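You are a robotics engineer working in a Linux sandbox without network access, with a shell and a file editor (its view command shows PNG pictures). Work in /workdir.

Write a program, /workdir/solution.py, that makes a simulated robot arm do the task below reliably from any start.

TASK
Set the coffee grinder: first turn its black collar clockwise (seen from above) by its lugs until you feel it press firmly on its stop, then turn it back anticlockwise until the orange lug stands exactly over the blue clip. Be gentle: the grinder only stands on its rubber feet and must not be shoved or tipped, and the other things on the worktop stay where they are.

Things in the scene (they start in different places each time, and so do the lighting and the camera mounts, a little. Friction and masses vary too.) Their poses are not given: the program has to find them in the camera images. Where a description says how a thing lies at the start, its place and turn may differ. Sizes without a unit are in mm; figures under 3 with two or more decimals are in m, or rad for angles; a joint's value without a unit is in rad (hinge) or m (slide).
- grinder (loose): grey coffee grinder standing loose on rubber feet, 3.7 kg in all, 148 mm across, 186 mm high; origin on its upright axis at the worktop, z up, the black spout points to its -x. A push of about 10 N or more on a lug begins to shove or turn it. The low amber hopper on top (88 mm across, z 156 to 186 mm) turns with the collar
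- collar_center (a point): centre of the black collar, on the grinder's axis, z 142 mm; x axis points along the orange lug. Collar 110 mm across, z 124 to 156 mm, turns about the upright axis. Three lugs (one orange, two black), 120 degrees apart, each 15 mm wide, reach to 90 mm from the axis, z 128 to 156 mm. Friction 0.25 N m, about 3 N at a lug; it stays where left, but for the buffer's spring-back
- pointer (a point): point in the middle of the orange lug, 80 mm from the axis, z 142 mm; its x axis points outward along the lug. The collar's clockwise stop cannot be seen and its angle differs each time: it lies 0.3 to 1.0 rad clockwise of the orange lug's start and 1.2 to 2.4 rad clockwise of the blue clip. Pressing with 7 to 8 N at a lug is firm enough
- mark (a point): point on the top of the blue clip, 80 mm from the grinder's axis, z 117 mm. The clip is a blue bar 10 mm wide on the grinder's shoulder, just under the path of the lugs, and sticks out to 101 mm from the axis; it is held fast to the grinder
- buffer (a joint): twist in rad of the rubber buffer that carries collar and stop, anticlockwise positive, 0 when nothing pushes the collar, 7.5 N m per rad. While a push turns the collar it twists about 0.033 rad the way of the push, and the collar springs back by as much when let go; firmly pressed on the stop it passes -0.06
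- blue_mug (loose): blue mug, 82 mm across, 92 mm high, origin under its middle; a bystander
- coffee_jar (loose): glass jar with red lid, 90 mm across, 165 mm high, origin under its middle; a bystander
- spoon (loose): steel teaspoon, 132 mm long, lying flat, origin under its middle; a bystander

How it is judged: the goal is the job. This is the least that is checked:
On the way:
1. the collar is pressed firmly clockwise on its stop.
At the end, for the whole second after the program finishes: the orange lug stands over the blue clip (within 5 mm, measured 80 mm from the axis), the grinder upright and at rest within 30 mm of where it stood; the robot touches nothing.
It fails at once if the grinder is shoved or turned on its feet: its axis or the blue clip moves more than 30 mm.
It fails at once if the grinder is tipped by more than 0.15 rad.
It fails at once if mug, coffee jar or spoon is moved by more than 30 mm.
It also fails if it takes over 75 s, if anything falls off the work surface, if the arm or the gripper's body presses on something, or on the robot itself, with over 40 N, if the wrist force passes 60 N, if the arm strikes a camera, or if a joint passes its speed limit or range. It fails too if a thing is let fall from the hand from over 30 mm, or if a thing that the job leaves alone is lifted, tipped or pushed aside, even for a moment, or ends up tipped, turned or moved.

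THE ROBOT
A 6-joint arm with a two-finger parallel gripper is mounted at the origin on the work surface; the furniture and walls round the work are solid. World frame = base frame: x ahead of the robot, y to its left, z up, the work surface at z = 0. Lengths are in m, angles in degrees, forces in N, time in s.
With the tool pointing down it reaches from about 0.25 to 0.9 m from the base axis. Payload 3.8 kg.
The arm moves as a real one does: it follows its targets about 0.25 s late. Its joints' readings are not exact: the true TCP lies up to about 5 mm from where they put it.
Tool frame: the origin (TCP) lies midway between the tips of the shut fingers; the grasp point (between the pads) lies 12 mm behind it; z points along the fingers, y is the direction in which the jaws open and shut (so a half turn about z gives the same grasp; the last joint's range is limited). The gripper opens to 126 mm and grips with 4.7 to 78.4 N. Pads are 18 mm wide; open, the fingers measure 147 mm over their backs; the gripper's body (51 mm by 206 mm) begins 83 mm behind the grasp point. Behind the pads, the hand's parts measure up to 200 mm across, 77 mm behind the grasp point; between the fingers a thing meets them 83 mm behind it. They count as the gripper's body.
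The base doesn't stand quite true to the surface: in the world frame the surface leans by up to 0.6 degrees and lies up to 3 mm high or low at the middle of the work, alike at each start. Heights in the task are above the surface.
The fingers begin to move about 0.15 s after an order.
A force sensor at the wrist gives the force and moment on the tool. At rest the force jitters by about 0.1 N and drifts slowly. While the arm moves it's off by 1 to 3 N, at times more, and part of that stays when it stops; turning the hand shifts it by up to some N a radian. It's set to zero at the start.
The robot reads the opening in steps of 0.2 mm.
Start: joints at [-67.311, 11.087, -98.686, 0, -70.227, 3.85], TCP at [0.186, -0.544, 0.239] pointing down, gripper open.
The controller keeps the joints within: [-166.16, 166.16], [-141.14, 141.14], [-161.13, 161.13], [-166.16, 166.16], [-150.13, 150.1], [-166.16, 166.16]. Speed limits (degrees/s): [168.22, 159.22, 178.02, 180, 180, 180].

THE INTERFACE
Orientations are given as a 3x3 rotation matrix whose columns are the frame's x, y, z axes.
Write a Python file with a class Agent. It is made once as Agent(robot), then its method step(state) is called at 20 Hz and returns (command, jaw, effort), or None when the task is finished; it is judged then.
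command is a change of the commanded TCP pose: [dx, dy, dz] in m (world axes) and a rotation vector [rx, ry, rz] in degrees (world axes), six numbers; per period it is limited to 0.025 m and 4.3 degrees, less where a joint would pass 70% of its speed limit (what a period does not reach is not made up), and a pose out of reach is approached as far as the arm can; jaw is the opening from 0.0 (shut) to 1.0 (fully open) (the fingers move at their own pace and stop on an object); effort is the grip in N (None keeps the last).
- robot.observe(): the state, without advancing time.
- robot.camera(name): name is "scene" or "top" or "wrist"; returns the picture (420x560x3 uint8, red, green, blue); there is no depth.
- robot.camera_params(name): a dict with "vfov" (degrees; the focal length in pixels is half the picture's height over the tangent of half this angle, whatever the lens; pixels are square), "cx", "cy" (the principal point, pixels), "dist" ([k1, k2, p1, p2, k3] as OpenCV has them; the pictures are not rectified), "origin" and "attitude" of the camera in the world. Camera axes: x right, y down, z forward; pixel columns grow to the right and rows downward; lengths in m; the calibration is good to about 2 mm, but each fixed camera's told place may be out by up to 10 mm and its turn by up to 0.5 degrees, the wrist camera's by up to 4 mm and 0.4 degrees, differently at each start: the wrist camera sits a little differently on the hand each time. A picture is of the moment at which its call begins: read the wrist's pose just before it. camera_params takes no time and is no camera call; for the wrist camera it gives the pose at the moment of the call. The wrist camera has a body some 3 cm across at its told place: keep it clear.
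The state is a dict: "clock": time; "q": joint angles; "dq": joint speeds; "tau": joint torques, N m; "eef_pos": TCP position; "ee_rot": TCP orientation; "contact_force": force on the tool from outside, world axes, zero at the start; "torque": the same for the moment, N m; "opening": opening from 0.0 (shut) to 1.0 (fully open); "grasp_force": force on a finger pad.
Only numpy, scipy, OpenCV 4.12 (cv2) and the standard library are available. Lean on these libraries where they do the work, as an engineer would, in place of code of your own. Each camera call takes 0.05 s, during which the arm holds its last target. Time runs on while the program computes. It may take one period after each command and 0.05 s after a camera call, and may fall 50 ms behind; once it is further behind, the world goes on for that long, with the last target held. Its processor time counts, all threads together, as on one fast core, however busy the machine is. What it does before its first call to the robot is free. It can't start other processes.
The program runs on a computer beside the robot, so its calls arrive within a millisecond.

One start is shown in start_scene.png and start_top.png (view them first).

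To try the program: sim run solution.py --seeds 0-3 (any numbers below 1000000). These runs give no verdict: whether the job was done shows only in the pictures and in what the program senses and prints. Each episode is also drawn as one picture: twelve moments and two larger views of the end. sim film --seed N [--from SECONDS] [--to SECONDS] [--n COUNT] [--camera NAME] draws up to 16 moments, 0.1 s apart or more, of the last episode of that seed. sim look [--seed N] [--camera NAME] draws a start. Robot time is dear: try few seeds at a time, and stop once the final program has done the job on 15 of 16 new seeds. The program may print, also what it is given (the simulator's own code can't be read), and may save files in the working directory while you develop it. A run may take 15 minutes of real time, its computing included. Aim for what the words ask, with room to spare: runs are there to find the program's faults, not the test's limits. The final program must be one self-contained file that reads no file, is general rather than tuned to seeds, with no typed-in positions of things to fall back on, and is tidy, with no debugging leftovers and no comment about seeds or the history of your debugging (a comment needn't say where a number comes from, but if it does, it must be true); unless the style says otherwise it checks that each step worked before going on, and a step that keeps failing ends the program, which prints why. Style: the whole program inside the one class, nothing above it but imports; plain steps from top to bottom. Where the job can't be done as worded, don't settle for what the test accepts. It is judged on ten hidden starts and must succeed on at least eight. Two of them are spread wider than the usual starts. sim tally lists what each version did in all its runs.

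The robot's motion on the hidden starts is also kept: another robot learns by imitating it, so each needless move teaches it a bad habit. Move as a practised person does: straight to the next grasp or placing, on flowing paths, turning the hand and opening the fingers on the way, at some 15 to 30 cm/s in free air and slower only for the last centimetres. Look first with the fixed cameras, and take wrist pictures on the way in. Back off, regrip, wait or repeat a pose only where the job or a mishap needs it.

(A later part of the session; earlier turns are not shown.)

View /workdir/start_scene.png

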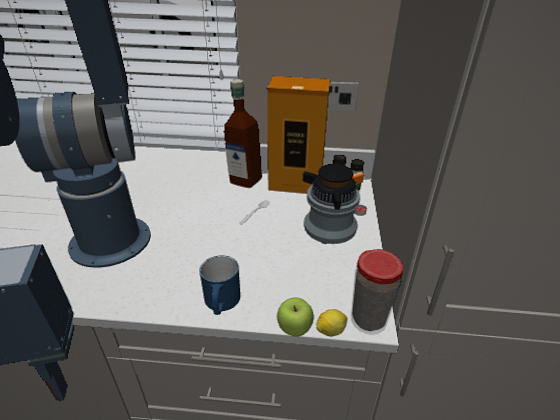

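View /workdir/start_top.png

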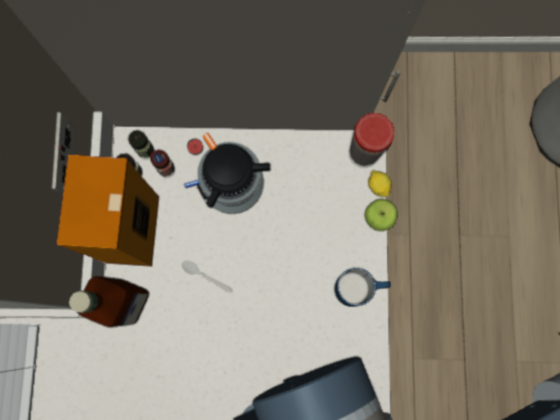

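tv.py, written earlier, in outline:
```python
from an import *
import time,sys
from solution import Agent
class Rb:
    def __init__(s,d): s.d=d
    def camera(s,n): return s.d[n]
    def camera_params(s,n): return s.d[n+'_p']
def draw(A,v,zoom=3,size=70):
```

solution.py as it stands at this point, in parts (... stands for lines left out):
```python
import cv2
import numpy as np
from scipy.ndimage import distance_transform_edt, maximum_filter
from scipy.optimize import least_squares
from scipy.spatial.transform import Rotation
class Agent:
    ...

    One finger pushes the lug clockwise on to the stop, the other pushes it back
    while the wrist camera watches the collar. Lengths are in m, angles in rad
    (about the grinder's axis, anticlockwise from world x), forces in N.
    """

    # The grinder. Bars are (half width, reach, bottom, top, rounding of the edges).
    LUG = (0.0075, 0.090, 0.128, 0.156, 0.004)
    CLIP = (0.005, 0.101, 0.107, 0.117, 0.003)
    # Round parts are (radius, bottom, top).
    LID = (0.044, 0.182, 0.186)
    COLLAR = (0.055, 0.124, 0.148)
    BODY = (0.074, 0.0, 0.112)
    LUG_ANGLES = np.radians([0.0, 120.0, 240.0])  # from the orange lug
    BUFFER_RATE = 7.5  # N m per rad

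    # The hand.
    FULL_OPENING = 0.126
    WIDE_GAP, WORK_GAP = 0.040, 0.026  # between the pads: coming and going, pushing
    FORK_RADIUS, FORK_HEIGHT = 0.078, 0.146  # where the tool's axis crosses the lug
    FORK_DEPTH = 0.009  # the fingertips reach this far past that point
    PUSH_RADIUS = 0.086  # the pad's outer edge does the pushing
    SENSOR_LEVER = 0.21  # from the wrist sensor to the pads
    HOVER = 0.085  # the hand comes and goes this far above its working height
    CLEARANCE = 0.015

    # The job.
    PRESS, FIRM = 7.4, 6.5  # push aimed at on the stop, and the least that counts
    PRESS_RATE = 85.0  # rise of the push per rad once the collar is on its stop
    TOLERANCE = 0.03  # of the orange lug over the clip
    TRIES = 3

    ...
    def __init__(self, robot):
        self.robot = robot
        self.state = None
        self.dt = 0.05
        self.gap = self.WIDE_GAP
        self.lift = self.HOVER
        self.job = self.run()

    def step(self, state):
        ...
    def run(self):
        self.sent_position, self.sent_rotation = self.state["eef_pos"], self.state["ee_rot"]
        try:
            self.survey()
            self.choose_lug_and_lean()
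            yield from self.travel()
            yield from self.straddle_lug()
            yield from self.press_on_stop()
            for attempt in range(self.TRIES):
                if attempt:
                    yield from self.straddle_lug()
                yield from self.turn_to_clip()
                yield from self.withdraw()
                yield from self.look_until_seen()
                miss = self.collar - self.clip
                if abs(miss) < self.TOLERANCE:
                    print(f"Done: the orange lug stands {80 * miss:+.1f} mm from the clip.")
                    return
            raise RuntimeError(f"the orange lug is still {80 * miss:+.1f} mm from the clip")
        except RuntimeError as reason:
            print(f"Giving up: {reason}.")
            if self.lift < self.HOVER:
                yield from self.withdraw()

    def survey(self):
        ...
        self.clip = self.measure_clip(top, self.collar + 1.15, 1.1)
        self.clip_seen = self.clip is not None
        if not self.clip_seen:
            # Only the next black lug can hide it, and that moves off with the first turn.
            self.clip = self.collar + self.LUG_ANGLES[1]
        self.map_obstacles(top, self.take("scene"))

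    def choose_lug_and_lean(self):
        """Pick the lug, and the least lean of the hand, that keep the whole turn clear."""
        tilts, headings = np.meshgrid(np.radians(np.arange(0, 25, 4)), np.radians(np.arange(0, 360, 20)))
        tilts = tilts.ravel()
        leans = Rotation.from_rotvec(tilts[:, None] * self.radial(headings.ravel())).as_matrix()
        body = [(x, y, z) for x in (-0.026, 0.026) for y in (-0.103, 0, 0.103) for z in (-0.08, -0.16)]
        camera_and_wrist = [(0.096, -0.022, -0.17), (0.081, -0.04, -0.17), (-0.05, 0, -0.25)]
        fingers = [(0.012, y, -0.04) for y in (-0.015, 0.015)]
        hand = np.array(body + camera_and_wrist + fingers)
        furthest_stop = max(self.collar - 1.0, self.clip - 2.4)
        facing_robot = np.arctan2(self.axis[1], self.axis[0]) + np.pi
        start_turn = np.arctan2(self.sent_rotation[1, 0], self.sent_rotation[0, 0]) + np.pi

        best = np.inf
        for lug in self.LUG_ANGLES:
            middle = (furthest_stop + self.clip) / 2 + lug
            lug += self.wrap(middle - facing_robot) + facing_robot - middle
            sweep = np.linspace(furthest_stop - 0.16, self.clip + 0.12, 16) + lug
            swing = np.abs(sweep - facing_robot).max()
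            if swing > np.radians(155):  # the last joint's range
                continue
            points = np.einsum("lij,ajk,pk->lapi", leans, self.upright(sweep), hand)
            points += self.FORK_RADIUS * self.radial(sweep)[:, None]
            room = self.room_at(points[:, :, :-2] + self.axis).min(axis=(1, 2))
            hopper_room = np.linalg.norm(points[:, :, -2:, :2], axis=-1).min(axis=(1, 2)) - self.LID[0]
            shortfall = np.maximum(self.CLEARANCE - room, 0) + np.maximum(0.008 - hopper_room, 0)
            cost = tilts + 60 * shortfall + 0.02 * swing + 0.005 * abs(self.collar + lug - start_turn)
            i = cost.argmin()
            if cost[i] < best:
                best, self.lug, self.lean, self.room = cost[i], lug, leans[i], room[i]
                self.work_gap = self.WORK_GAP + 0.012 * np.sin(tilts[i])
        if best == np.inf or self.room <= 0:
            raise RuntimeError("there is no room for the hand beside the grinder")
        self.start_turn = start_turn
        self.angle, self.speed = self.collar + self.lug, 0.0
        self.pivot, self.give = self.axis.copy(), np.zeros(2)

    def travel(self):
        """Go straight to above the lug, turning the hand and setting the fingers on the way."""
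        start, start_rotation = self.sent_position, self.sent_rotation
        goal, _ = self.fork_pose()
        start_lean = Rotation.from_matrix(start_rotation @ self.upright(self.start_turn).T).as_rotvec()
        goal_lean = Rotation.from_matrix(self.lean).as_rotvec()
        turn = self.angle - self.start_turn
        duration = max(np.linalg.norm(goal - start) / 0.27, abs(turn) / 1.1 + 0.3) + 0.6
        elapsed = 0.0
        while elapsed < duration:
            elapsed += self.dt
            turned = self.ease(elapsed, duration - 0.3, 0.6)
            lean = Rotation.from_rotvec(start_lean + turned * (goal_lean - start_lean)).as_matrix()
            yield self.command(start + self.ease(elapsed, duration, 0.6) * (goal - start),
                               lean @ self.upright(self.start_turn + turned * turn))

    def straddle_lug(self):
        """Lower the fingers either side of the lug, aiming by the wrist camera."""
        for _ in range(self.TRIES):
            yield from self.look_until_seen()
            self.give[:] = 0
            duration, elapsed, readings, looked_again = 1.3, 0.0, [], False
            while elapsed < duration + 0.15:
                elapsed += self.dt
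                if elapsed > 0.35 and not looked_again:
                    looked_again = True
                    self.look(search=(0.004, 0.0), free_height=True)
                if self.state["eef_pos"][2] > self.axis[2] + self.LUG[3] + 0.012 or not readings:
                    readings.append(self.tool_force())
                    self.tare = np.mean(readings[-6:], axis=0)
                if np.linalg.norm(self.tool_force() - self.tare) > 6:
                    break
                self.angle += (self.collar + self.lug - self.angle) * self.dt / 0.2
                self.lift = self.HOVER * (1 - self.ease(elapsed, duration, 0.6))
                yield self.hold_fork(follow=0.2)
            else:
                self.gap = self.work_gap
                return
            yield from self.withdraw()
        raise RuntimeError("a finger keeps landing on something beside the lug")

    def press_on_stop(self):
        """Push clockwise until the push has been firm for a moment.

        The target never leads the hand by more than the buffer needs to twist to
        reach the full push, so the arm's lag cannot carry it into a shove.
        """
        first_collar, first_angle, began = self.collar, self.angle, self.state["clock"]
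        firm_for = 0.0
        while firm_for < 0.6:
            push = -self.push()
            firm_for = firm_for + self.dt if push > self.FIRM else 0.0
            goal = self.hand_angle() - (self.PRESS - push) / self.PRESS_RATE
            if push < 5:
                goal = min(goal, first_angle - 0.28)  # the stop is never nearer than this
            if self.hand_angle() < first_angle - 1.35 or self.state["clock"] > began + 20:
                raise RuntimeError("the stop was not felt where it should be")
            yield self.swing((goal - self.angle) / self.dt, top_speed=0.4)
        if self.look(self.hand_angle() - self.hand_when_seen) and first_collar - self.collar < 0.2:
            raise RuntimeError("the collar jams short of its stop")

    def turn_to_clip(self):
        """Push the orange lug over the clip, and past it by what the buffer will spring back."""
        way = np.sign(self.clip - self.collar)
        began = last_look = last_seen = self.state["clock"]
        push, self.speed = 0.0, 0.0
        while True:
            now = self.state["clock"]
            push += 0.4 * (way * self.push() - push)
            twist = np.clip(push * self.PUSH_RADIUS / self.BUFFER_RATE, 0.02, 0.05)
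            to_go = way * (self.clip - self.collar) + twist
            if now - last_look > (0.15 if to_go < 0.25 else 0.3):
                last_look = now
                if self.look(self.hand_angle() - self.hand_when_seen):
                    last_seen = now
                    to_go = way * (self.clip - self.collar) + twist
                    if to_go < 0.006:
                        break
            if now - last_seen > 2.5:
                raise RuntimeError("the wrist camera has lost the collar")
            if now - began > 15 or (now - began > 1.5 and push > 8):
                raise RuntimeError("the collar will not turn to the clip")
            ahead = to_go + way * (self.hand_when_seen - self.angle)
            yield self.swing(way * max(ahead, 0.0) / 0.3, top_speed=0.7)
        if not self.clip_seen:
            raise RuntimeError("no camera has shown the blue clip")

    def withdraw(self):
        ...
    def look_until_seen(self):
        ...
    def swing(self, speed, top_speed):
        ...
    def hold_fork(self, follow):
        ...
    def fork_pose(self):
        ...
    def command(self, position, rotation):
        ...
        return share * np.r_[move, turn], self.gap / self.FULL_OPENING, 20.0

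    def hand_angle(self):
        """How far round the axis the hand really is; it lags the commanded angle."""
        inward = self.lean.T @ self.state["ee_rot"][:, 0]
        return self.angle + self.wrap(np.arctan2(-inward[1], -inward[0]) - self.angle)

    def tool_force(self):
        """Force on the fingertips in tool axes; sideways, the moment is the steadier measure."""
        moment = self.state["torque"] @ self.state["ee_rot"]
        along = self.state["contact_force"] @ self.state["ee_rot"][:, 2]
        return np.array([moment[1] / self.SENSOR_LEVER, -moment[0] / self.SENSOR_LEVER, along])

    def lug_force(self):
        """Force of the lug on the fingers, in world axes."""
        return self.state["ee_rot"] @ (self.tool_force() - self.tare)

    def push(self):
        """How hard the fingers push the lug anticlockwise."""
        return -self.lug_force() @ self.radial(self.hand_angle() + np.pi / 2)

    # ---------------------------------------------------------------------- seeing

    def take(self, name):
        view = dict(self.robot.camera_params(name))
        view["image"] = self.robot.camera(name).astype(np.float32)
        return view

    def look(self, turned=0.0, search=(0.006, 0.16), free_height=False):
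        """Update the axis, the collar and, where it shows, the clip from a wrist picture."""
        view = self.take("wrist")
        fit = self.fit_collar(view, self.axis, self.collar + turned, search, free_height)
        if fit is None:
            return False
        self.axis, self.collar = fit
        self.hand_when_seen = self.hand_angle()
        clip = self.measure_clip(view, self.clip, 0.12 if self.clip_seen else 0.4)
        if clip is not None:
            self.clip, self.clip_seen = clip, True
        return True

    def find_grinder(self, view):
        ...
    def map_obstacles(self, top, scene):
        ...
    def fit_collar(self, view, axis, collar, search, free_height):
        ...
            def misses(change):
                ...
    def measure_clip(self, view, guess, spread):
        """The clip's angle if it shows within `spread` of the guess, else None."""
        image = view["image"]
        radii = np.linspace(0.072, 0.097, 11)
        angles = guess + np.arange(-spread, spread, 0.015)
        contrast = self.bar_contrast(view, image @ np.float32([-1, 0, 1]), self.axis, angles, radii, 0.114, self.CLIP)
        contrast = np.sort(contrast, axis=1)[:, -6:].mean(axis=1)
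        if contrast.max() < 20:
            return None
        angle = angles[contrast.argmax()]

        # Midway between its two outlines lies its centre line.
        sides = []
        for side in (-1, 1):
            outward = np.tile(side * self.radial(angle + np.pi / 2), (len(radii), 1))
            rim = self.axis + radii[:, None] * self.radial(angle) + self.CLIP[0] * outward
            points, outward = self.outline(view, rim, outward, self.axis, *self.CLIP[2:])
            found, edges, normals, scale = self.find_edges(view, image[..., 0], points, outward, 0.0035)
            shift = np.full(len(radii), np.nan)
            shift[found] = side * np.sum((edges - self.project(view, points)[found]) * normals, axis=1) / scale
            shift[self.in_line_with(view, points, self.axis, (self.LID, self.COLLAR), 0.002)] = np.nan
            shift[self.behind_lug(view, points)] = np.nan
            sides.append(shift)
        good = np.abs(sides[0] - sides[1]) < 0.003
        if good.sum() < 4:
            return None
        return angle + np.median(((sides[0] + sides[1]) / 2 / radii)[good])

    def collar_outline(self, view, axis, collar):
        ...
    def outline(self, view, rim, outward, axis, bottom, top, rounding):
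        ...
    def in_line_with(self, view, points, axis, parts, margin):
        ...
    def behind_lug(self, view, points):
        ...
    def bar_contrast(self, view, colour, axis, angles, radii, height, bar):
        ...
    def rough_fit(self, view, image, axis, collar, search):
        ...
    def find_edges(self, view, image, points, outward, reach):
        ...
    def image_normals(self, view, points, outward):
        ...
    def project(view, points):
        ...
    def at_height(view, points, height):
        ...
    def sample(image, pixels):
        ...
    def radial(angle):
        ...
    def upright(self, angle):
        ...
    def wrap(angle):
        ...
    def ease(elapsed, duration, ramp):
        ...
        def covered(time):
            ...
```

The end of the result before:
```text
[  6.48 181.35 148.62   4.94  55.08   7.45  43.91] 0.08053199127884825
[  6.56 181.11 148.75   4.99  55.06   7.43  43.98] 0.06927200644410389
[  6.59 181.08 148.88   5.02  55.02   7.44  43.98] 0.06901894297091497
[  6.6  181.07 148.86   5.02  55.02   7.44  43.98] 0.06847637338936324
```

```bash
cd /workdir; sed -i 's/0.128, 0.156, 0.004)/0.128, 0.156, 0.005)/; s/(0.044, 0.182, 0.186)/(0.044, 0.177, 0.181)  # the rim of the hopper'"'"'s domed lid/; s/(0.055, 0.124, 0.148)/(0.055, 0.124, 0.149)/; s/0.107, 0.117, 0.003/0.107, 0.117, 0.004/' solution.py
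cat > tail.py <<'E'


import pickle, time, sys
Base = Agent
class Agent(Base):
    def __init__(s, robot):
        super().__init__(robot); s.log=[]; s.looks=[]; s.views=[]
    def take(s, name):
        v=super().take(name); s.views.append((name,v)); return v
    def survey(s):
        super().survey(); s.top=(s.axis.copy(),s.collar,s.clip,s.clip_seen)
    def measure_clip(s,*a):
        s.mc=super().measure_clip(*a); return s.mc
    def look(s,*a,**k):
        s.mc=None; ok=super().look(*a,**k)
        s.looks.append((s.state['clock'],s.phase(),ok,s.axis.copy(),s.collar,s.clip,s.mc,len(s.views)-1)); return ok
    def phase(s):
        g=s.job
        return getattr(g.gi_yieldfrom,'__name__','') if not g.gi_running else s.last
    def step(s, st):
        s.last=s.phase(); c=super().step(st)
        if hasattr(s,'tare'):
            f=s.lug_force(); s.log.append((st['clock'],s.phase(),s.angle,s.hand_angle(),s.push(),f@s.radial(s.hand_angle()),f[2],2*st['grasp_force'],s.give.copy(),st['eef_pos'],st['opening']))
        if c is None:
            L=s.log; name='%.3f_%.3f'%tuple(s.top[0][:2])
            print(name,'tilt %.0f lug %.1f room %.3f'%(np.degrees(np.arccos(min(1,s.lean[2,2]))),s.lug,s.room),'clip seen top',s.top[3])
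            P=[l for l in L if l[1]=='press_on_stop']; T=[l for l in L if l[1]=='turn_to_clip'][20:]; S=[l for l in L if l[1]=='straddle_lug']
            if P and T:
                print('press: %.1fs peak %.1f pad %.1f end rad %.1f z %.1f | max|F| press %.1f turn %.1f descent %.1f| turn %.1fs push %.1f'%(P[-1][0]-P[0][0],max(-l[4] for l in P),max(l[7] for l in P),P[-1][5],P[-1][6],*[max(np.linalg.norm(l[4:7]) for l in X) for X in (P,T,S)],T[-1][0]-P[-1][0],np.median([l[4] for l in T])))
            k=s.looks; m=[l[6] for l in k if l[6] is not None]
            print('looks %d failed %d; z %.1f; top->wrist'%(len(k),sum(not l[2] for l in k),s.axis[2]*1e3),((k[0][3]-s.top[0])*1e3).round(1),'axis drift',((k[-1][3]-k[0][3])*1e3).round(1),'clip wrist-top mm',np.round(80*(np.array(m[:1]+m[-1:])-s.top[2]),1),'stop %.2f %.2f'%(k[0][4]-min(l[4] for l in k),s.clip-min(l[4] for l in k)))
            s.take('scene')
            pickle.dump((s.log,s.looks,[(n,dict(v,image=v['image'].astype('u1'))) for n,v in s.views]),open('/workdir/d/run_%s.pkl'%name,'wb'))
        return c
E
cat solution.py tail.py > dev.py; sim run dev.py --seeds 4-6
```

```text
seed 4: ran (18.4 s)
  peaks (forces smoothed over 0.04 s; joint_speed as a share of its limit): {'wrist_N': 7.74, 'joint_speed': 0.29}
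  printed:
    Done: the orange lug stands +0.9 mm from the clip.
    0.586_0.036 tilt 16 lug -2.1 room 0.017 clip seen top True
    press: 6.7s peak 7.4 pad 6.0 end rad -0.7 z 1.8 | max|F| press 7.6 turn 7.1 descent 1.2| turn 4.3s push 4.0
    looks 21 failed 0; z 2.5; top->wrist [11.7 -2.9  2.3] axis drift [-0.1  0.4  0.2] clip wrist-top mm [1.8 1.3] stop 0.92 1.72
seed 5: ran (16.35 s)
  peaks (forces smoothed over 0.04 s; joint_speed as a share of its limit): {'wrist_N': 9.28, 'joint_speed': 0.29}
  printed:
    Done: the orange lug stands +0.9 mm from the clip.
    0.566_-0.008 tilt 8 lug 2.1 room 0.016 clip seen top True
    press: 4.2s peak 6.9 pad 6.2 end rad 2.9 z -0.8 | max|F| press 8.9 turn 5.9 descent 0.7| turn 4.8s push 3.9
    looks 23 failed 0; z 3.3; top->wrist [ 4.3 -1.2  3.3] axis drift [ 2.5  3.6 -0. ] clip wrist-top mm [0.  0.1] stop 0.65 2.06
seed 6: ran (16.6 s)
  peaks (forces smoothed over 0.04 s; joint_speed as a share of its limit): {'wrist_N': 10.21, 'joint_speed': 0.29}
  printed:
    Done: the orange lug stands -0.2 mm from the clip.
    0.480_0.014 tilt 0 lug 0.0 room 0.118 clip seen top True
    press: 5.4s peak 7.7 pad 6.8 end rad 3.2 z 6.5 | max|F| press 10.6 turn 5.4 descent 1.1| turn 4.3s push 3.1
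    looks 21 failed 0; z 6.6; top->wrist [4.2 1.5 6.9] axis drift [ 0.3  0.7 -0.4] clip wrist-top mm [0.1 0.1] stop 0.85 1.66
seed 4 drawn, picture: /workdir/pics/film_16_4.png
seed 5 drawn, picture: /workdir/pics/film_16_5.png
seed 6 drawn, picture: /workdir/pics/film_16_6.png
3 run
```

View /workdir/pics/film_16_4.png

```bash
cd /workdir; cat > pl.py <<'E'
import pickle,sys,numpy as np,cv2
o=[]
for n in sys.argv[1:]:
    log,looks,views=pickle.load(open('d/run_%s.pkl'%n,'rb'))
    im=np.full((400,1600,3),255,'u1');t=np.array([l[0] for l in log]);X=(t-2)*90
    for y in range(-8,9,2): cv2.line(im,(0,200-y*22),(1600,200-y*22),(200,200,200) if y else (0,0,0))
    for s in range(2,20): cv2.putText(im,str(s),((s-2)*90,395),0,.4,(0,0,0))
    a0=log[0][2]
    for f,c in((lambda l:l[4],(0,0,255)),(lambda l:l[5],(0,160,0)),(lambda l:l[6],(255,0,0)),(lambda l:l[7]*np.sign(l[4]),(0,160,255)),(lambda l:l[8][0]*2e3,(120,220,120)),(lambda l:l[8][1]*2e3,(255,180,120)),(lambda l:(l[3]-a0)*5,(0,0,0))):
        cv2.polylines(im,[np.c_[X,200-22*np.array([f(l) for l in log])].astype('i4')],False,c,1,cv2.LINE_AA)
    cv2.putText(im,n+' red push, orange pad, green radial, blue z, light=give(0.5mm), black angle',(5,15),0,.5,(0,0,0));o.append(im)
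cv2.imwrite('d/m.png',np.vstack(o))
E
python3 pl.py 0.586_0.036 0.566_-0.008 0.480_0.014
```

View /workdir/d/m.png

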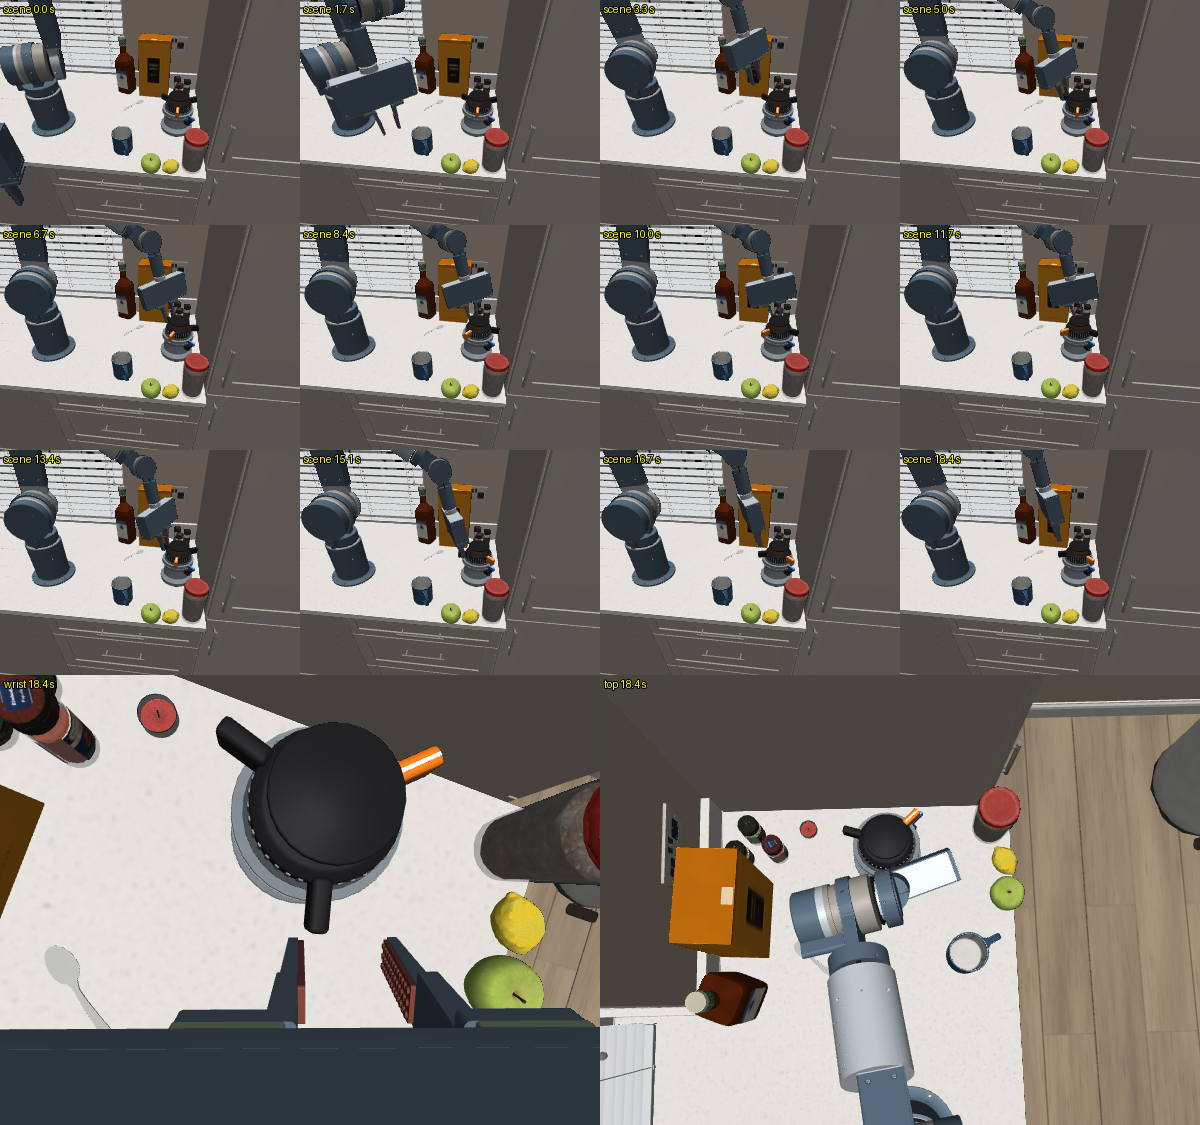

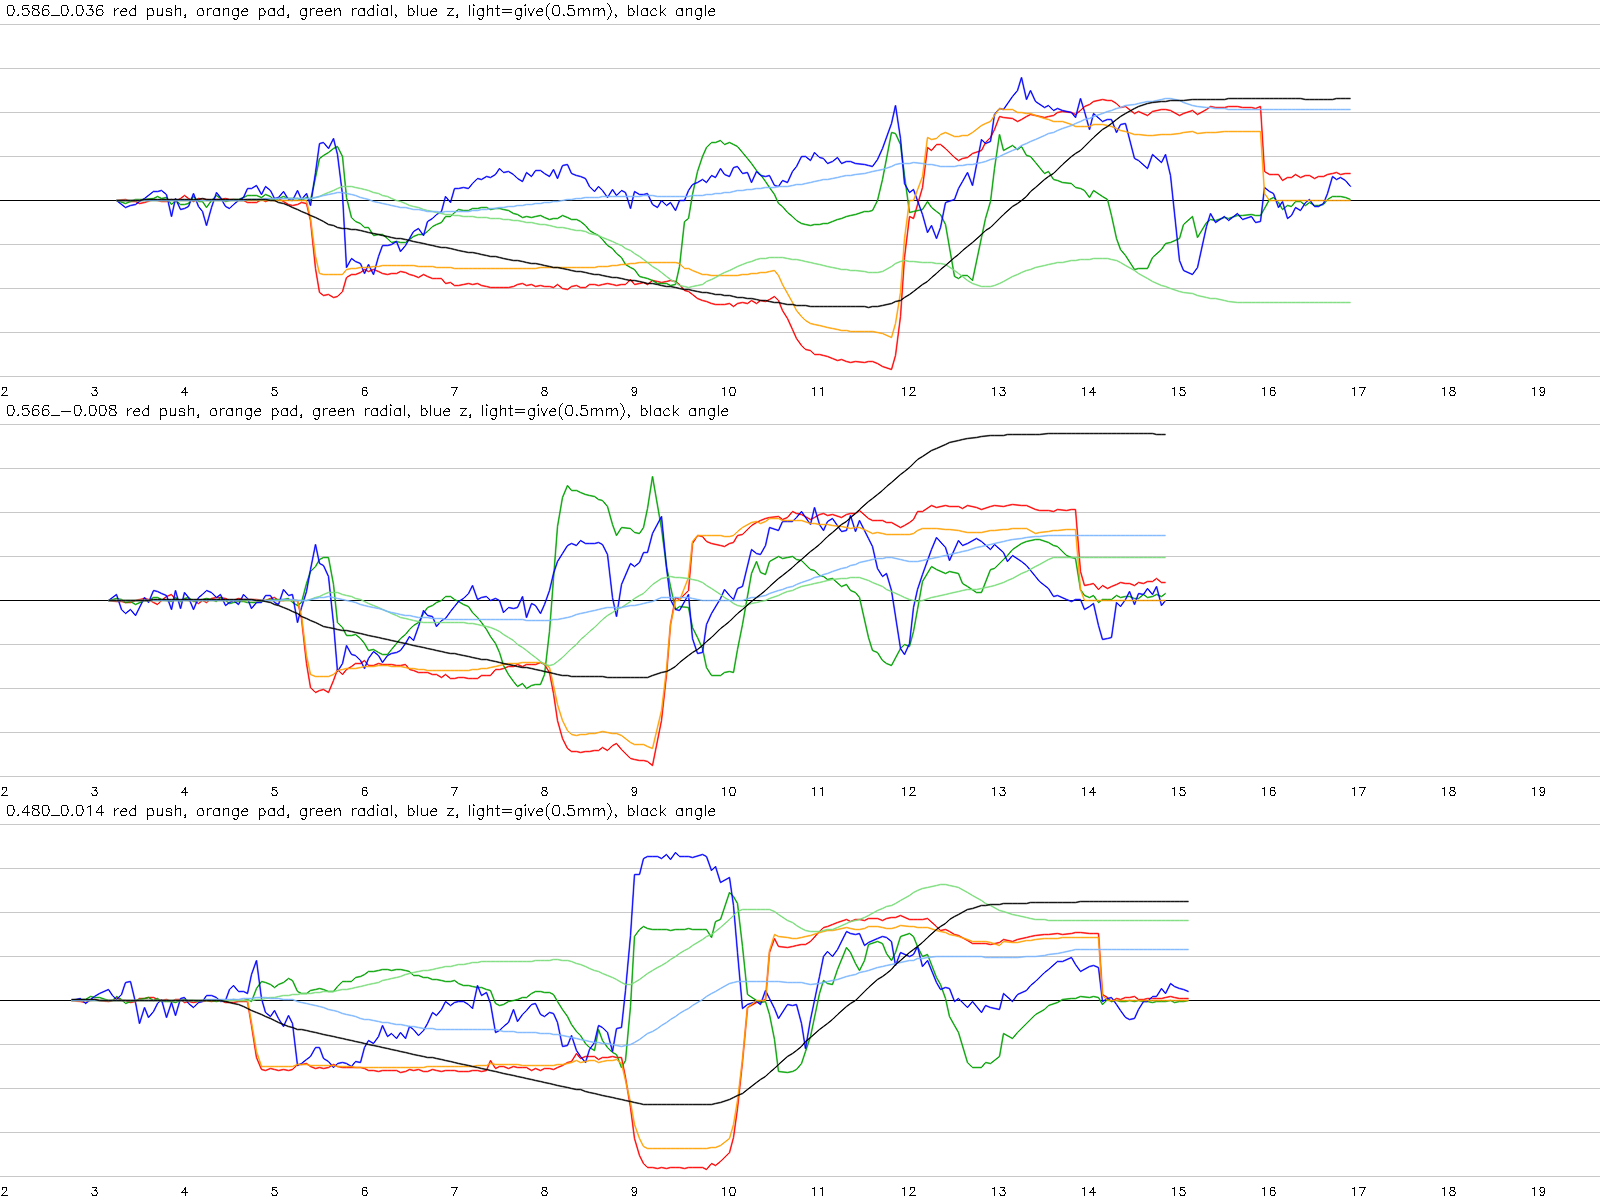

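```bash
cd /workdir; cat > tl.py <<'E'
from tv import *
from scipy.optimize import least_squares
D=[pickle.load(open(f,'rb')) for f in sorted(glob.glob('d/cap*pkl'))]
print([ (round(d['top_p']['vfov'],1),round(d['top_p']['cx']),round(d['top_p']['cy'])) for d in D[:5]])
d0=D[0];sift=cv2.SIFT_create(contrastThreshold=.01);k0,f0=sift.detectAndCompute(d0['top'],None)
o=[];R=[]
for f in sorted(glob.glob('looks/*')):
    im=cv2.imread(f)[...,::-1].copy();k,ff=sift.detectAndCompute(im,None)
    m=[a for a,b in cv2.BFMatcher().knnMatch(ff,f0,2) if a.distance<.8*b.distance]
    H,_=cv2.estimateAffinePartial2D(np.float32([k[a.queryIdx].pt for a in m]),np.float32([k0[a.trainIdx].pt for a in m]),ransacReprojThreshold=3)
    im=cv2.warpAffine(im,H,(560,420),flags=cv2.INTER_CUBIC,borderMode=cv2.BORDER_REPLICATE)
    A=Agent(Rb(dict(d0,top=im)));cs=[];bc=A.bar_contrast
    A.bar_contrast=lambda *a:(cs.append(bc(*a)),cs[-1])[1]
    try: A.survey()
    except RuntimeError as e: print(f,e);continue
    R.append([*A.axis[:2],A.clip-A.collar,np.median(cs[-2],1).max(),np.sort(cs[-1],1)[:,-6:].mean(1).max()])
    if not A.clip_seen: print(f,'no clip')
    v=A.take('top');u=(A.project(v,A.axis+[0,0,.14])*1.5).astype(int);o.append(cv2.resize(draw(A,v,3),None,fx=.5,fy=.5,interpolation=cv2.INTER_AREA)[u[1]-80:u[1]+80,u[0]-80:u[0]+80])
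R=np.array(R);np.set_printoptions(precision=3,suppress=True,linewidth=150)
for c in R.T: print(np.sort(c)[[0,1,2,3,5,10,30,-11,-6,-4,-3,-2,-1]])
cv2.imwrite('d/m.png',tile(o,10))
E
python3 tl.py
```

View /workdir/d/m.png

```text
[(37.1, 273, 218), (37.1, 273, 218), (37.1, 273, 218), (37.1, 273, 218), (37.1, 273, 218)]
looks/104.png no clip
looks/109.png no clip
looks/118.png no clip
looks/124.png no clip
looks/133.png no clip
looks/134.png no clip
looks/148.png no clip
[0.433 0.456 0.463 0.464 0.472 0.489 0.53  0.579 0.59  0.593 0.594 0.599 0.606]
[-0.084 -0.083 -0.078 -0.076 -0.05  -0.034  0.014  0.095  0.143  0.15   0.156  0.174  0.177]
[0.453 0.539 0.651 0.677 0.714 0.782 1.148 1.572 2.094 2.094 2.094 2.094 2.094]
[ 73.042  82.187  85.886  86.28   88.033  92.268 108.191 123.008 127.997 129.455 130.669 134.926 138.317]
[42.717 44.344 48.207 48.749 49.952 54.854 66.273 77.019 78.736 78.81  78.887 79.413 81.594]
```

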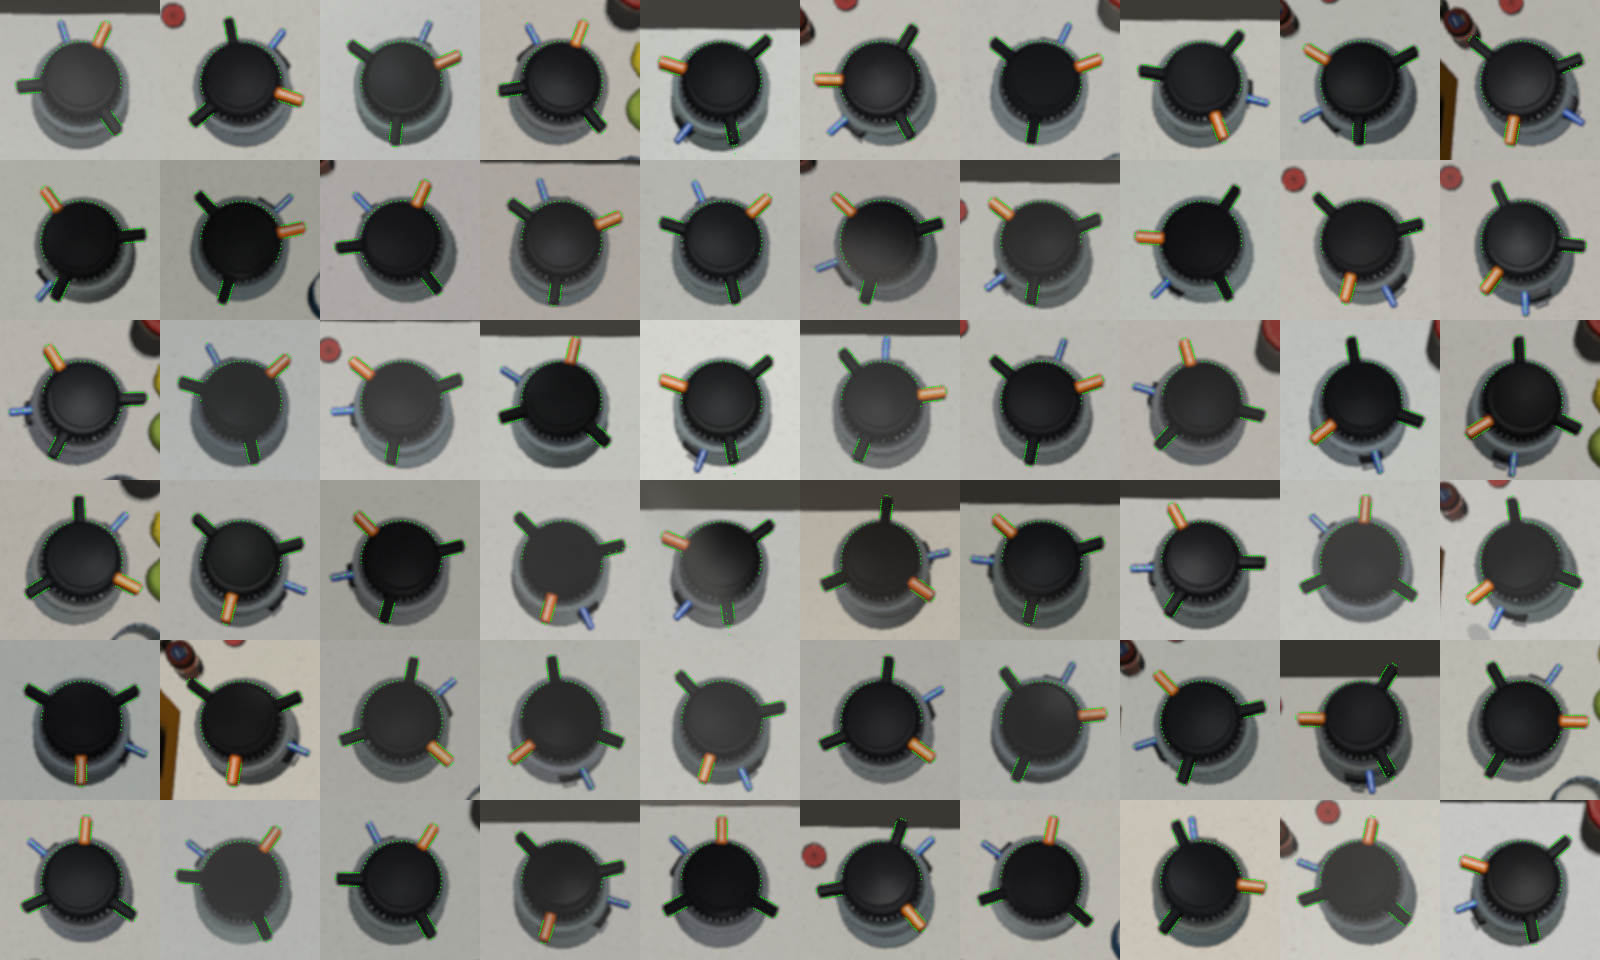

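```bash
cd /workdir; python3 - <<'E'
s=open('solution.py').read()
def rep(a,b):
    global s
    assert s.count(a)==1,a
    s=s.replace(a,b)
# clip
rep('''        image = view["image"]
        radii''','''        blueness = view["image"] @ np.float32([-1, 0, 1])
        radii''')
rep('self.bar_contrast(view, image @ np.float32([-1, 0, 1]), self.axis','self.bar_contrast(view, blueness, self.axis')
rep('if contrast.max() < 20:','if contrast.max() < 30:')
rep('self.find_edges(view, image[..., 0], points, outward, 0.0035)','self.find_edges(view, -blueness, points, outward, 0.003)')
rep('< 0.003\n        if good','< 0.002\n        if good')
rep('''            self.clip, self.clip_seen = clip, True
''','''            self.clip_readings.append(clip)
            self.clip, self.clip_seen = np.median(self.clip_readings[-5:]), True
''')
rep('''        self.job = self.run()''','''        self.clip_readings = []
        self.job = self.run()''')
# force
i=s.index('    def tool_force');j=s.index('    # -------',i)
s=s[:i]+'''    def tool_force(self):
        """Force on the fingertips in tool axes; sideways, the moment is the steadier measure."""
        moment = self.state["torque"] @ self.state["ee_rot"]
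        along = self.state["contact_force"] @ self.state["ee_rot"][:, 2]
        return np.array([moment[1] / self.SENSOR_LEVER, -moment[0] / self.SENSOR_LEVER, along])

    def lug_force(self):
        """Force of the lug on the fingers, in world axes.

        Across the jaws the pads' reading, the mean of the two, is free of the wrist
        sensor's drift; the wrist takes over if it feels much more than the pads.
        """
        force = self.tool_force() - self.tare
        force[1] = np.sign(force[1]) * max(2 * self.state["grasp_force"], abs(force[1]) - 2.0)
        return self.state["ee_rot"] @ force

    def push(self):
        """The anticlockwise moment the fingers put on the collar, as a force at PUSH_RADIUS."""
        force, angle = self.lug_force(), self.hand_angle()
        across, along = force @ self.radial(angle + np.pi / 2), force @ self.radial(angle)
        return -across + np.sign(across) * along * self.work_gap / 2 / self.PUSH_RADIUS

'''+s[j:]
# flowing approach
rep('''            yield from self.straddle_lug()
            yield from self.press''','''            yield from self.straddle_lug(self.OVERLAP)
            yield from self.press''')
rep('''    CLEARANCE = 0.015
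''','''    DESCENT, OVERLAP = 1.4, 0.35  # s to come down, and how much of that blends into the travel
    CLEARANCE = 0.015  # wanted between the hand and tall things
''')
rep('''            yield self.command(start + self.ease(elapsed, duration, 0.6) * (goal - start),
                               lean @ self.upright(self.start_turn + turned * turn))
''','''            self.lift = self.HOVER * (1 - self.ease(elapsed - duration + self.OVERLAP, self.DESCENT, 0.6))
            to_go = (1 - self.ease(elapsed, duration, 0.6)) * (goal - start)
            yield self.command(self.fork_pose()[0] - to_go, lean @ self.upright(self.start_turn + turned * turn))
''')
i=s.index('    def straddle_lug');j=s.index('    def press_on_stop')
s=s[:i]+'''    def straddle_lug(self, elapsed=0.0):
        """Lower the fingers either side of the lug, aiming by the wrist camera."""
        for _ in range(self.TRIES):
            yield from self.look_until_seen()
            self.give[:] = 0
            readings, looked_again = [], False
            while elapsed < self.DESCENT + 0.1:
                elapsed += self.dt
                if elapsed > 0.65 and not looked_again:
                    looked_again = True
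                    self.look(search=(0.004, 0.0), free_height=True)
                if self.state["eef_pos"][2] > self.axis[2] + self.LUG[3] + 0.012 or not readings:
                    readings.append(self.tool_force())
                    self.tare = np.mean(readings[-6:], axis=0)
                if np.linalg.norm(self.tool_force() - self.tare) > 6:
                    break
                self.angle += (self.collar + self.lug - self.angle) * self.dt / 0.2
                self.lift = self.HOVER * (1 - self.ease(elapsed, self.DESCENT, 0.6))
                yield self.hold_fork(follow=0.2)
            else:
                self.gap = self.work_gap
                return
            self.lift, elapsed = min(self.lift + 0.024, self.HOVER), 0.0
            yield from self.withdraw()
        raise RuntimeError("a finger keeps landing on something beside the lug")

'''+s[j:]
rep('if to_go < 0.006:','if to_go < 0.008:')
rep('''            yield self.swing(way * max(ahead, 0.0) / 0.3, top_speed=0.7)''','''            ahead += 0.012  # aiming a hair past the mark takes up the arm's play
            yield self.swing(way * max(ahead, 0.0) / 0.25, top_speed=0.7)''')
rep('WORK_GAP = 0.040, 0.026','WORK_GAP = 0.040, 0.027')
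rep("self.WORK_GAP + 0.012 * np.sin","self.WORK_GAP + 0.01 * np.sin")
open('solution.py','w').write(s)
E
sed -i "s/    if not A.clip_seen: print(f,'no clip')/&\n    A.sent_rotation=d0['st']['ee_rot']\n    try: A.choose_lug_and_lean()\n    except RuntimeError as e: print(e)\n    ti=np.degrees(np.arccos(min(1,A.lean[2,2])))\n    if ti>10: print(f,A.axis.round(3),round(ti),round(A.room,3))/" tl.py; python3 tl.py; python3 tv.py | cut -c1-120
```

```text
[(37.1, 273, 218), (37.1, 273, 218), (37.1, 273, 218), (37.1, 273, 218), (37.1, 273, 218)]
looks/105.png [0.513 0.14  0.   ] 12 0.02
looks/108.png [ 0.499  0.147 -0.   ] 16 0.018
looks/109.png [0.517 0.174 0.   ] 24 0.004
looks/115.png [ 0.468  0.142 -0.   ] 12 0.018
looks/123.png [ 0.579 -0.004 -0.   ] 20 0.017
looks/135.png [ 0.599  0.056 -0.   ] 20 0.016
looks/141.png [ 0.506  0.177 -0.   ] 24 0.003
looks/147.png [0.502 0.15  0.   ] 20 0.02
looks/148.png [ 0.606  0.067 -0.   ] 24 0.006
looks/155.png [ 0.592  0.094 -0.   ] 24 0.014
[0.433 0.456 0.463 0.464 0.472 0.489 0.53  0.579 0.59  0.593 0.594 0.599 0.606]
[-0.084 -0.083 -0.078 -0.076 -0.05  -0.034  0.014  0.095  0.143  0.15   0.156  0.174  0.177]
[0.45  0.537 0.648 0.675 0.716 0.756 1.137 1.4   1.553 1.634 1.751 1.821 1.84 ]
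[ 73.042  82.187  85.886  86.28   88.033  92.268 108.191 123.008 127.997 129.455 130.669 134.926 138.317]
[42.717 44.344 48.207 48.749 49.952 54.854 66.273 77.019 78.736 78.81  78.887 79.413 81.594]
[ 0.5502  0.1223 -0.    ] 4.907 1.131 True lug -2.09 room 0.017 tilt 0 t 0.06 0.00
[ 0.472  -0.0423  0.    ] 4.205 1.361 True lug -2.09 room 0.078 tilt 0 t 0.05 0.01
[ 0.4552 -0.0868  0.    ] 5.545 1.448 True lug -2.09 room 0.040 tilt 0 t 0.05 0.00
[ 0.4618  0.1258 -0.    ] 4.476 0.989 True lug -2.09 room 0.028 tilt 0 t 0.05 0.01
[ 0.5862  0.0361 -0.    ] 4.639 0.798 True lug -2.09 room 0.017 tilt 16 t 0.05 0.01
[ 0.5663 -0.0079 -0.    ] 0.174 1.414 True lug 2.09 room 0.016 tilt 8 t 0.05 0.00
[0.4796 0.0137 0.    ] 3.895 0.816 True lug 0.00 room 0.118 tilt 0 t 0.05 0.01
[ 0.5665  0.0718 -0.    ] 3.810 1.841 True lug -2.09 room 0.015 tilt 12 t 0.05 0.01
[ 0.5127  0.0314 -0.    ] 5.674 0.901 True lug -2.09 room 0.101 tilt 0 t 0.05 0.00
[ 0.5147 -0.0052 -0.    ] 1.421 1.922 True lug 0.00 room 0.034 tilt 0 t 0.05 0.01
[0.5502 0.1117 0.    ] 2.020 0.798 True lug 2.09 room 0.028 tilt 0 t 0.05 0.01
[0.5185 0.1158 0.    ] 3.394 0.991 True lug 0.00 room 0.027 tilt 0 t 0.05 0.00
[4.79565880e-01 1.36741190e-02 6.45243604e-07] 3.8949463566063662 4.710497704241283
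0 False [0.4796 0.0137 0.    ] 3.8949 4.7105 None hand -0.609 t 0.004
1 False [0.4796 0.0137 0.    ] 3.8949 4.7105 4.765389993598192 hand -0.414 t 0.011
2 False [0.4796 0.0137 0.    ] 3.8949 4.7105 4.764863199016239 hand -0.262 t 0.011
3 True [0.4835 0.0148 0.0064] 3.8885 4.7092 4.709215522357682 hand -0.135 t 0.013
4 True [0.4837 0.015  0.0068] 3.8887 4.7082 4.7072290080051395 hand -0.053 t 0.013
5 True [0.4838 0.0151 0.0068] 3.8891 4.7077 4.707607331140762 hand -0.007 t 0.016
6 True [0.4837 0.0151 0.0068] 3.8892 4.7075 4.707253493867007 hand -0.006 t 0.012
7 True [0.4839 0.0152 0.0067] 3.8891 4.7074 4.70737419802764 hand -0.006 t 0.011
8 True [0.484  0.0153 0.0067] 3.8888 4.7073 4.705612275756369 hand -0.005 t 0.010
9 True [0.4827 0.0153 0.0067] 3.0403 4.7072 4.707001555124288 hand -0.245 t 0.010
10 True [0.483  0.0151 0.0067] 3.1156 4.7071 4.707037219205837 hand -0.082 t 0.011
11 True [0.4836 0.015  0.0067] 3.2089 4.7070 4.706389280015865 hand 0.199 t 0.011
12 True [0.484  0.0152 0.0067] 3.5590 4.7064 4.705849016288314 hand 0.225 t 0.011
13 True [0.4842 0.0155 0.0067] 3.9144 4.7070 4.70736598167072 hand 0.245 t 0.010
14 True [0.4843 0.016  0.0067] 4.2913 4.7070 4.706967164924812 hand 0.242 t 0.011
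15 True [0.4841 0.0164 0.0067] 4.6663 4.7070 None hand 0.237 t 0.010
16 True [0.484  0.0166 0.0067] 4.8065 4.7070 None hand 0.239 t 0.010
17 True [0.484  0.0164 0.0067] 4.7748 4.7070 None hand 0.197 t 0.010
18 True [0.484  0.0161 0.0066] 4.7745 4.7070 None hand 0.195 t 0.011
```

```bash
cd /workdir; python3 - <<'E'
s=open('solution.py').read()
def rep(a,b):
    global s
    assert s.count(a)==1,a
    s=s.replace(a,b)
i=s.index('    def choose_lug_and_lean');j=s.index('    def travel')
s=s[:i]+'''    def choose_lug_and_lean(self):
        """Pick the lug, and the least lean of the hand, that keep the whole turn clear.

        Where tall things leave no such choice, plan a change to the next lug on the way back.
        """
        tilts, headings = np.meshgrid(np.radians(np.arange(0, 25, 4)), np.radians(np.arange(0, 360, 20)))
        tilts = tilts.ravel()
        leans = Rotation.from_rotvec(tilts[:, None] * self.radial(headings.ravel())).as_matrix()
        furthest_stop = max(self.collar - 1.0, self.clip - 2.4)
        turns = np.linspace(furthest_stop - 0.18, self.clip + 0.14, 40)
        change_cost = np.where(turns < self.collar + 0.14, np.inf, 0.36)  # worth this much tilt
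        change_cost[-1] = 0.0
        facing_robot = np.arctan2(self.axis[1], self.axis[0]) + np.pi

        best = np.inf
        for start in facing_robot + self.wrap(self.collar + self.LUG_ANGLES - facing_robot):
            sweep = turns + start - self.collar
            first = self.hand_room(leans, sweep, facing_robot)
            second = self.hand_room(leans, sweep - self.LUG_ANGLES[1] - 0.14, facing_robot)
            second[:, -1] = np.inf
            room = np.minimum(np.minimum.accumulate(first, axis=1),
                              np.minimum.accumulate(second[:, ::-1], axis=1)[:, ::-1])
            cost = (tilts[:, None] + change_cost + 60 * np.maximum(self.CLEARANCE - room, 0)
                    - 0.2 * np.minimum(room, 0.04) + 0.02 * np.abs(sweep - facing_robot).max())
            i, j = np.unravel_index(cost.argmin(), cost.shape)
            if cost[i, j] < best:
                best, self.lug, self.lean, self.room = cost[i, j], start - self.collar, leans[i], room[i, j]
                self.work_gap = self.WORK_GAP + 0.01 * np.sin(tilts[i])
                self.second_leg = turns[-1] - turns[j]
        if self.room < 0.003:
            raise RuntimeError("there is no room for the hand beside the grinder")

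    def hand_room(self, leans, angles, facing_robot):
        """The hand's least distance from tall things and from the hopper, by lean and angle."""
        points = np.einsum("lij,ajk,pk->lapi", leans, self.upright(angles), self.HAND + self.FINGERS, optimize=True)
        points += self.FORK_RADIUS * self.radial(angles)[:, None]
        hand, fingers = np.split(points[..., :2], [len(self.HAND)], axis=2)
        room = np.minimum(self.room_at(hand + self.axis[:2]).min(axis=2),
                          np.linalg.norm(fingers, axis=-1).min(axis=2) - self.LID[0] + 0.003)
        return np.where(np.abs(angles - facing_robot) < self.WRIST_RANGE, room, -1.0)

'''+s[j:]
rep('''    DESCENT, OVERLAP''','''    # Outermost points of body, camera and wrist, and of the fingers at hopper height, from that point.
    HAND = [(x, y, z) for x in (-0.026, 0.026) for y in (-0.103, 0.0, 0.103) for z in (-0.08, -0.16)] + [
        (0.096, -0.022, -0.17), (0.081, -0.04, -0.17), (-0.05, 0.0, -0.25)]
    FINGERS = [(0.012, -0.015, -0.04), (0.012, 0.015, -0.04)]
    WRIST_RANGE = np.radians(150.0)
    DESCENT, OVERLAP''')
rep('''        start, start_rotation = self.sent_position, self.sent_rotation
        goal, _ = self.fork_pose()
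        start_lean = Rotation.from_matrix(start_rotation @ self.upright(self.start_turn).T).as_rotvec()
''','''        start, start_angle = self.sent_position, self.angle
        self.angle, self.pivot = self.collar + self.lug, self.axis.copy()
        goal, _ = self.fork_pose()
        start_lean = Rotation.from_matrix(self.sent_rotation @ self.upright(start_angle).T).as_rotvec()
''')
rep('turn = self.angle - self.start_turn','turn = self.angle - start_angle')
rep('self.upright(self.start_turn + turned','self.upright(start_angle + turned')
rep('''self.state["ee_rot"]
        try:''','''self.state["ee_rot"]
        self.angle = np.arctan2(self.sent_rotation[1, 0], self.sent_rotation[0, 0]) + np.pi
        try:''')
rep('''        self.lift = self.HOVER
        self.clip_readings''','''        self.lift = self.HOVER
        self.speed = 0.0
        self.give = np.zeros(2)
        self.clip_readings''')
rep('''            for attempt in range(self.TRIES):
''','''            if self.second_leg > 0:
                yield from self.turn_to_clip(short_by=self.second_leg)
                yield from self.withdraw()
                self.lug -= self.LUG_ANGLES[1]
                yield from self.travel()
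                yield from self.straddle_lug(self.OVERLAP)
            for attempt in range(self.TRIES):
''')
rep('def turn_to_clip(self):','def turn_to_clip(self, short_by=0.0):')
s=s.replace('way * (self.clip - self.collar) + twist','way * (self.clip - short_by - self.collar) + twist')
rep('if to_go < 0.008:','if to_go < (0.05 if short_by else 0.008):')
open('solution.py','w').write(s)
E
sed -i "s/if ti>10: print(f,A.axis.round(3),round(ti),round(A.room,3))/if ti>10 or A.second_leg: print(f,A.axis.round(3),round(ti),round(A.room,3),round(A.second_leg,2),round(A.clip-A.collar,2))/" tl.py; python3 tl.py | head -n -5; python3 tv.py | head -12 | cut -c1-120
python3 - <<'E'
s=open('/workdir/tail.py').read()
s=s.replace("'clip seen top',s.top[3])","'clip seen top',s.top[3],'second leg %.2f'%s.second_leg)").replace("'stop %.2f","'collar wrist-top %.1f'%(80*(k[0][4]-s.top[1])),'stop %.2f")
open('/workdir/tail.py','w').write(s)
E
```

```text
[(37.1, 273, 218), (37.1, 273, 218), (37.1, 273, 218), (37.1, 273, 218), (37.1, 273, 218)]
looks/105.png [0.513 0.14  0.   ] 12 0.019 0.0 0.77
looks/108.png [ 0.499  0.147 -0.   ] 16 0.017 0.0 1.08
looks/109.png [0.517 0.174 0.   ] 0 0.027 0.7 1.16
looks/115.png [ 0.468  0.142 -0.   ] 12 0.018 0.0 1.14
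looks/123.png [ 0.579 -0.004 -0.   ] 20 0.017 0.0 1.24
looks/134.png [ 0.594 -0.034  0.   ] 12 0.019 0.0 1.28
looks/135.png [ 0.599  0.056 -0.   ] 0 0.027 0.83 0.83
looks/141.png [ 0.506  0.177 -0.   ] 0 0.027 0.87 1.28
looks/147.png [0.502 0.15  0.   ] 20 0.015 0.0 1.14
looks/148.png [ 0.606  0.067 -0.   ] 0 0.027 1.33 1.75
looks/155.png [ 0.592  0.094 -0.   ] 0 0.027 1.6 1.63
[ 0.5502  0.1223 -0.    ] 4.907 1.131 True lug -2.09 room 0.016 tilt 0 t 0.06 0.02
[ 0.472  -0.0423  0.    ] 4.205 1.361 True lug -2.09 room 0.027 tilt 0 t 0.06 0.02
[ 0.4552 -0.0868  0.    ] 5.545 1.448 True lug -2.09 room 0.027 tilt 0 t 0.05 0.02
[ 0.4618  0.1258 -0.    ] 4.476 0.989 True lug 0.00 room 0.027 tilt 0 t 0.06 0.02
[ 0.5862  0.0361 -0.    ] 4.639 0.798 True lug -2.09 room 0.018 tilt 16 t 0.05 0.02
[ 0.5663 -0.0079 -0.    ] 0.174 1.414 True lug 2.09 room 0.015 tilt 8 t 0.05 0.02
[0.4796 0.0137 0.    ] 3.895 0.816 True lug 0.00 room 0.027 tilt 0 t 0.05 0.02
[ 0.5665  0.0718 -0.    ] 3.810 1.841 True lug -2.09 room 0.017 tilt 12 t 0.05 0.02
[ 0.5127  0.0314 -0.    ] 5.674 0.901 True lug -2.09 room 0.027 tilt 0 t 0.05 0.02
[ 0.5147 -0.0052 -0.    ] 1.421 1.922 True lug 0.00 room 0.027 tilt 0 t 0.05 0.02
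[0.5502 0.1117 0.    ] 2.020 0.798 True lug 2.09 room 0.026 tilt 0 t 0.05 0.02
[0.5185 0.1158 0.    ] 3.394 0.991 True lug 0.00 room 0.026 tilt 0 t 0.05 0.02
```

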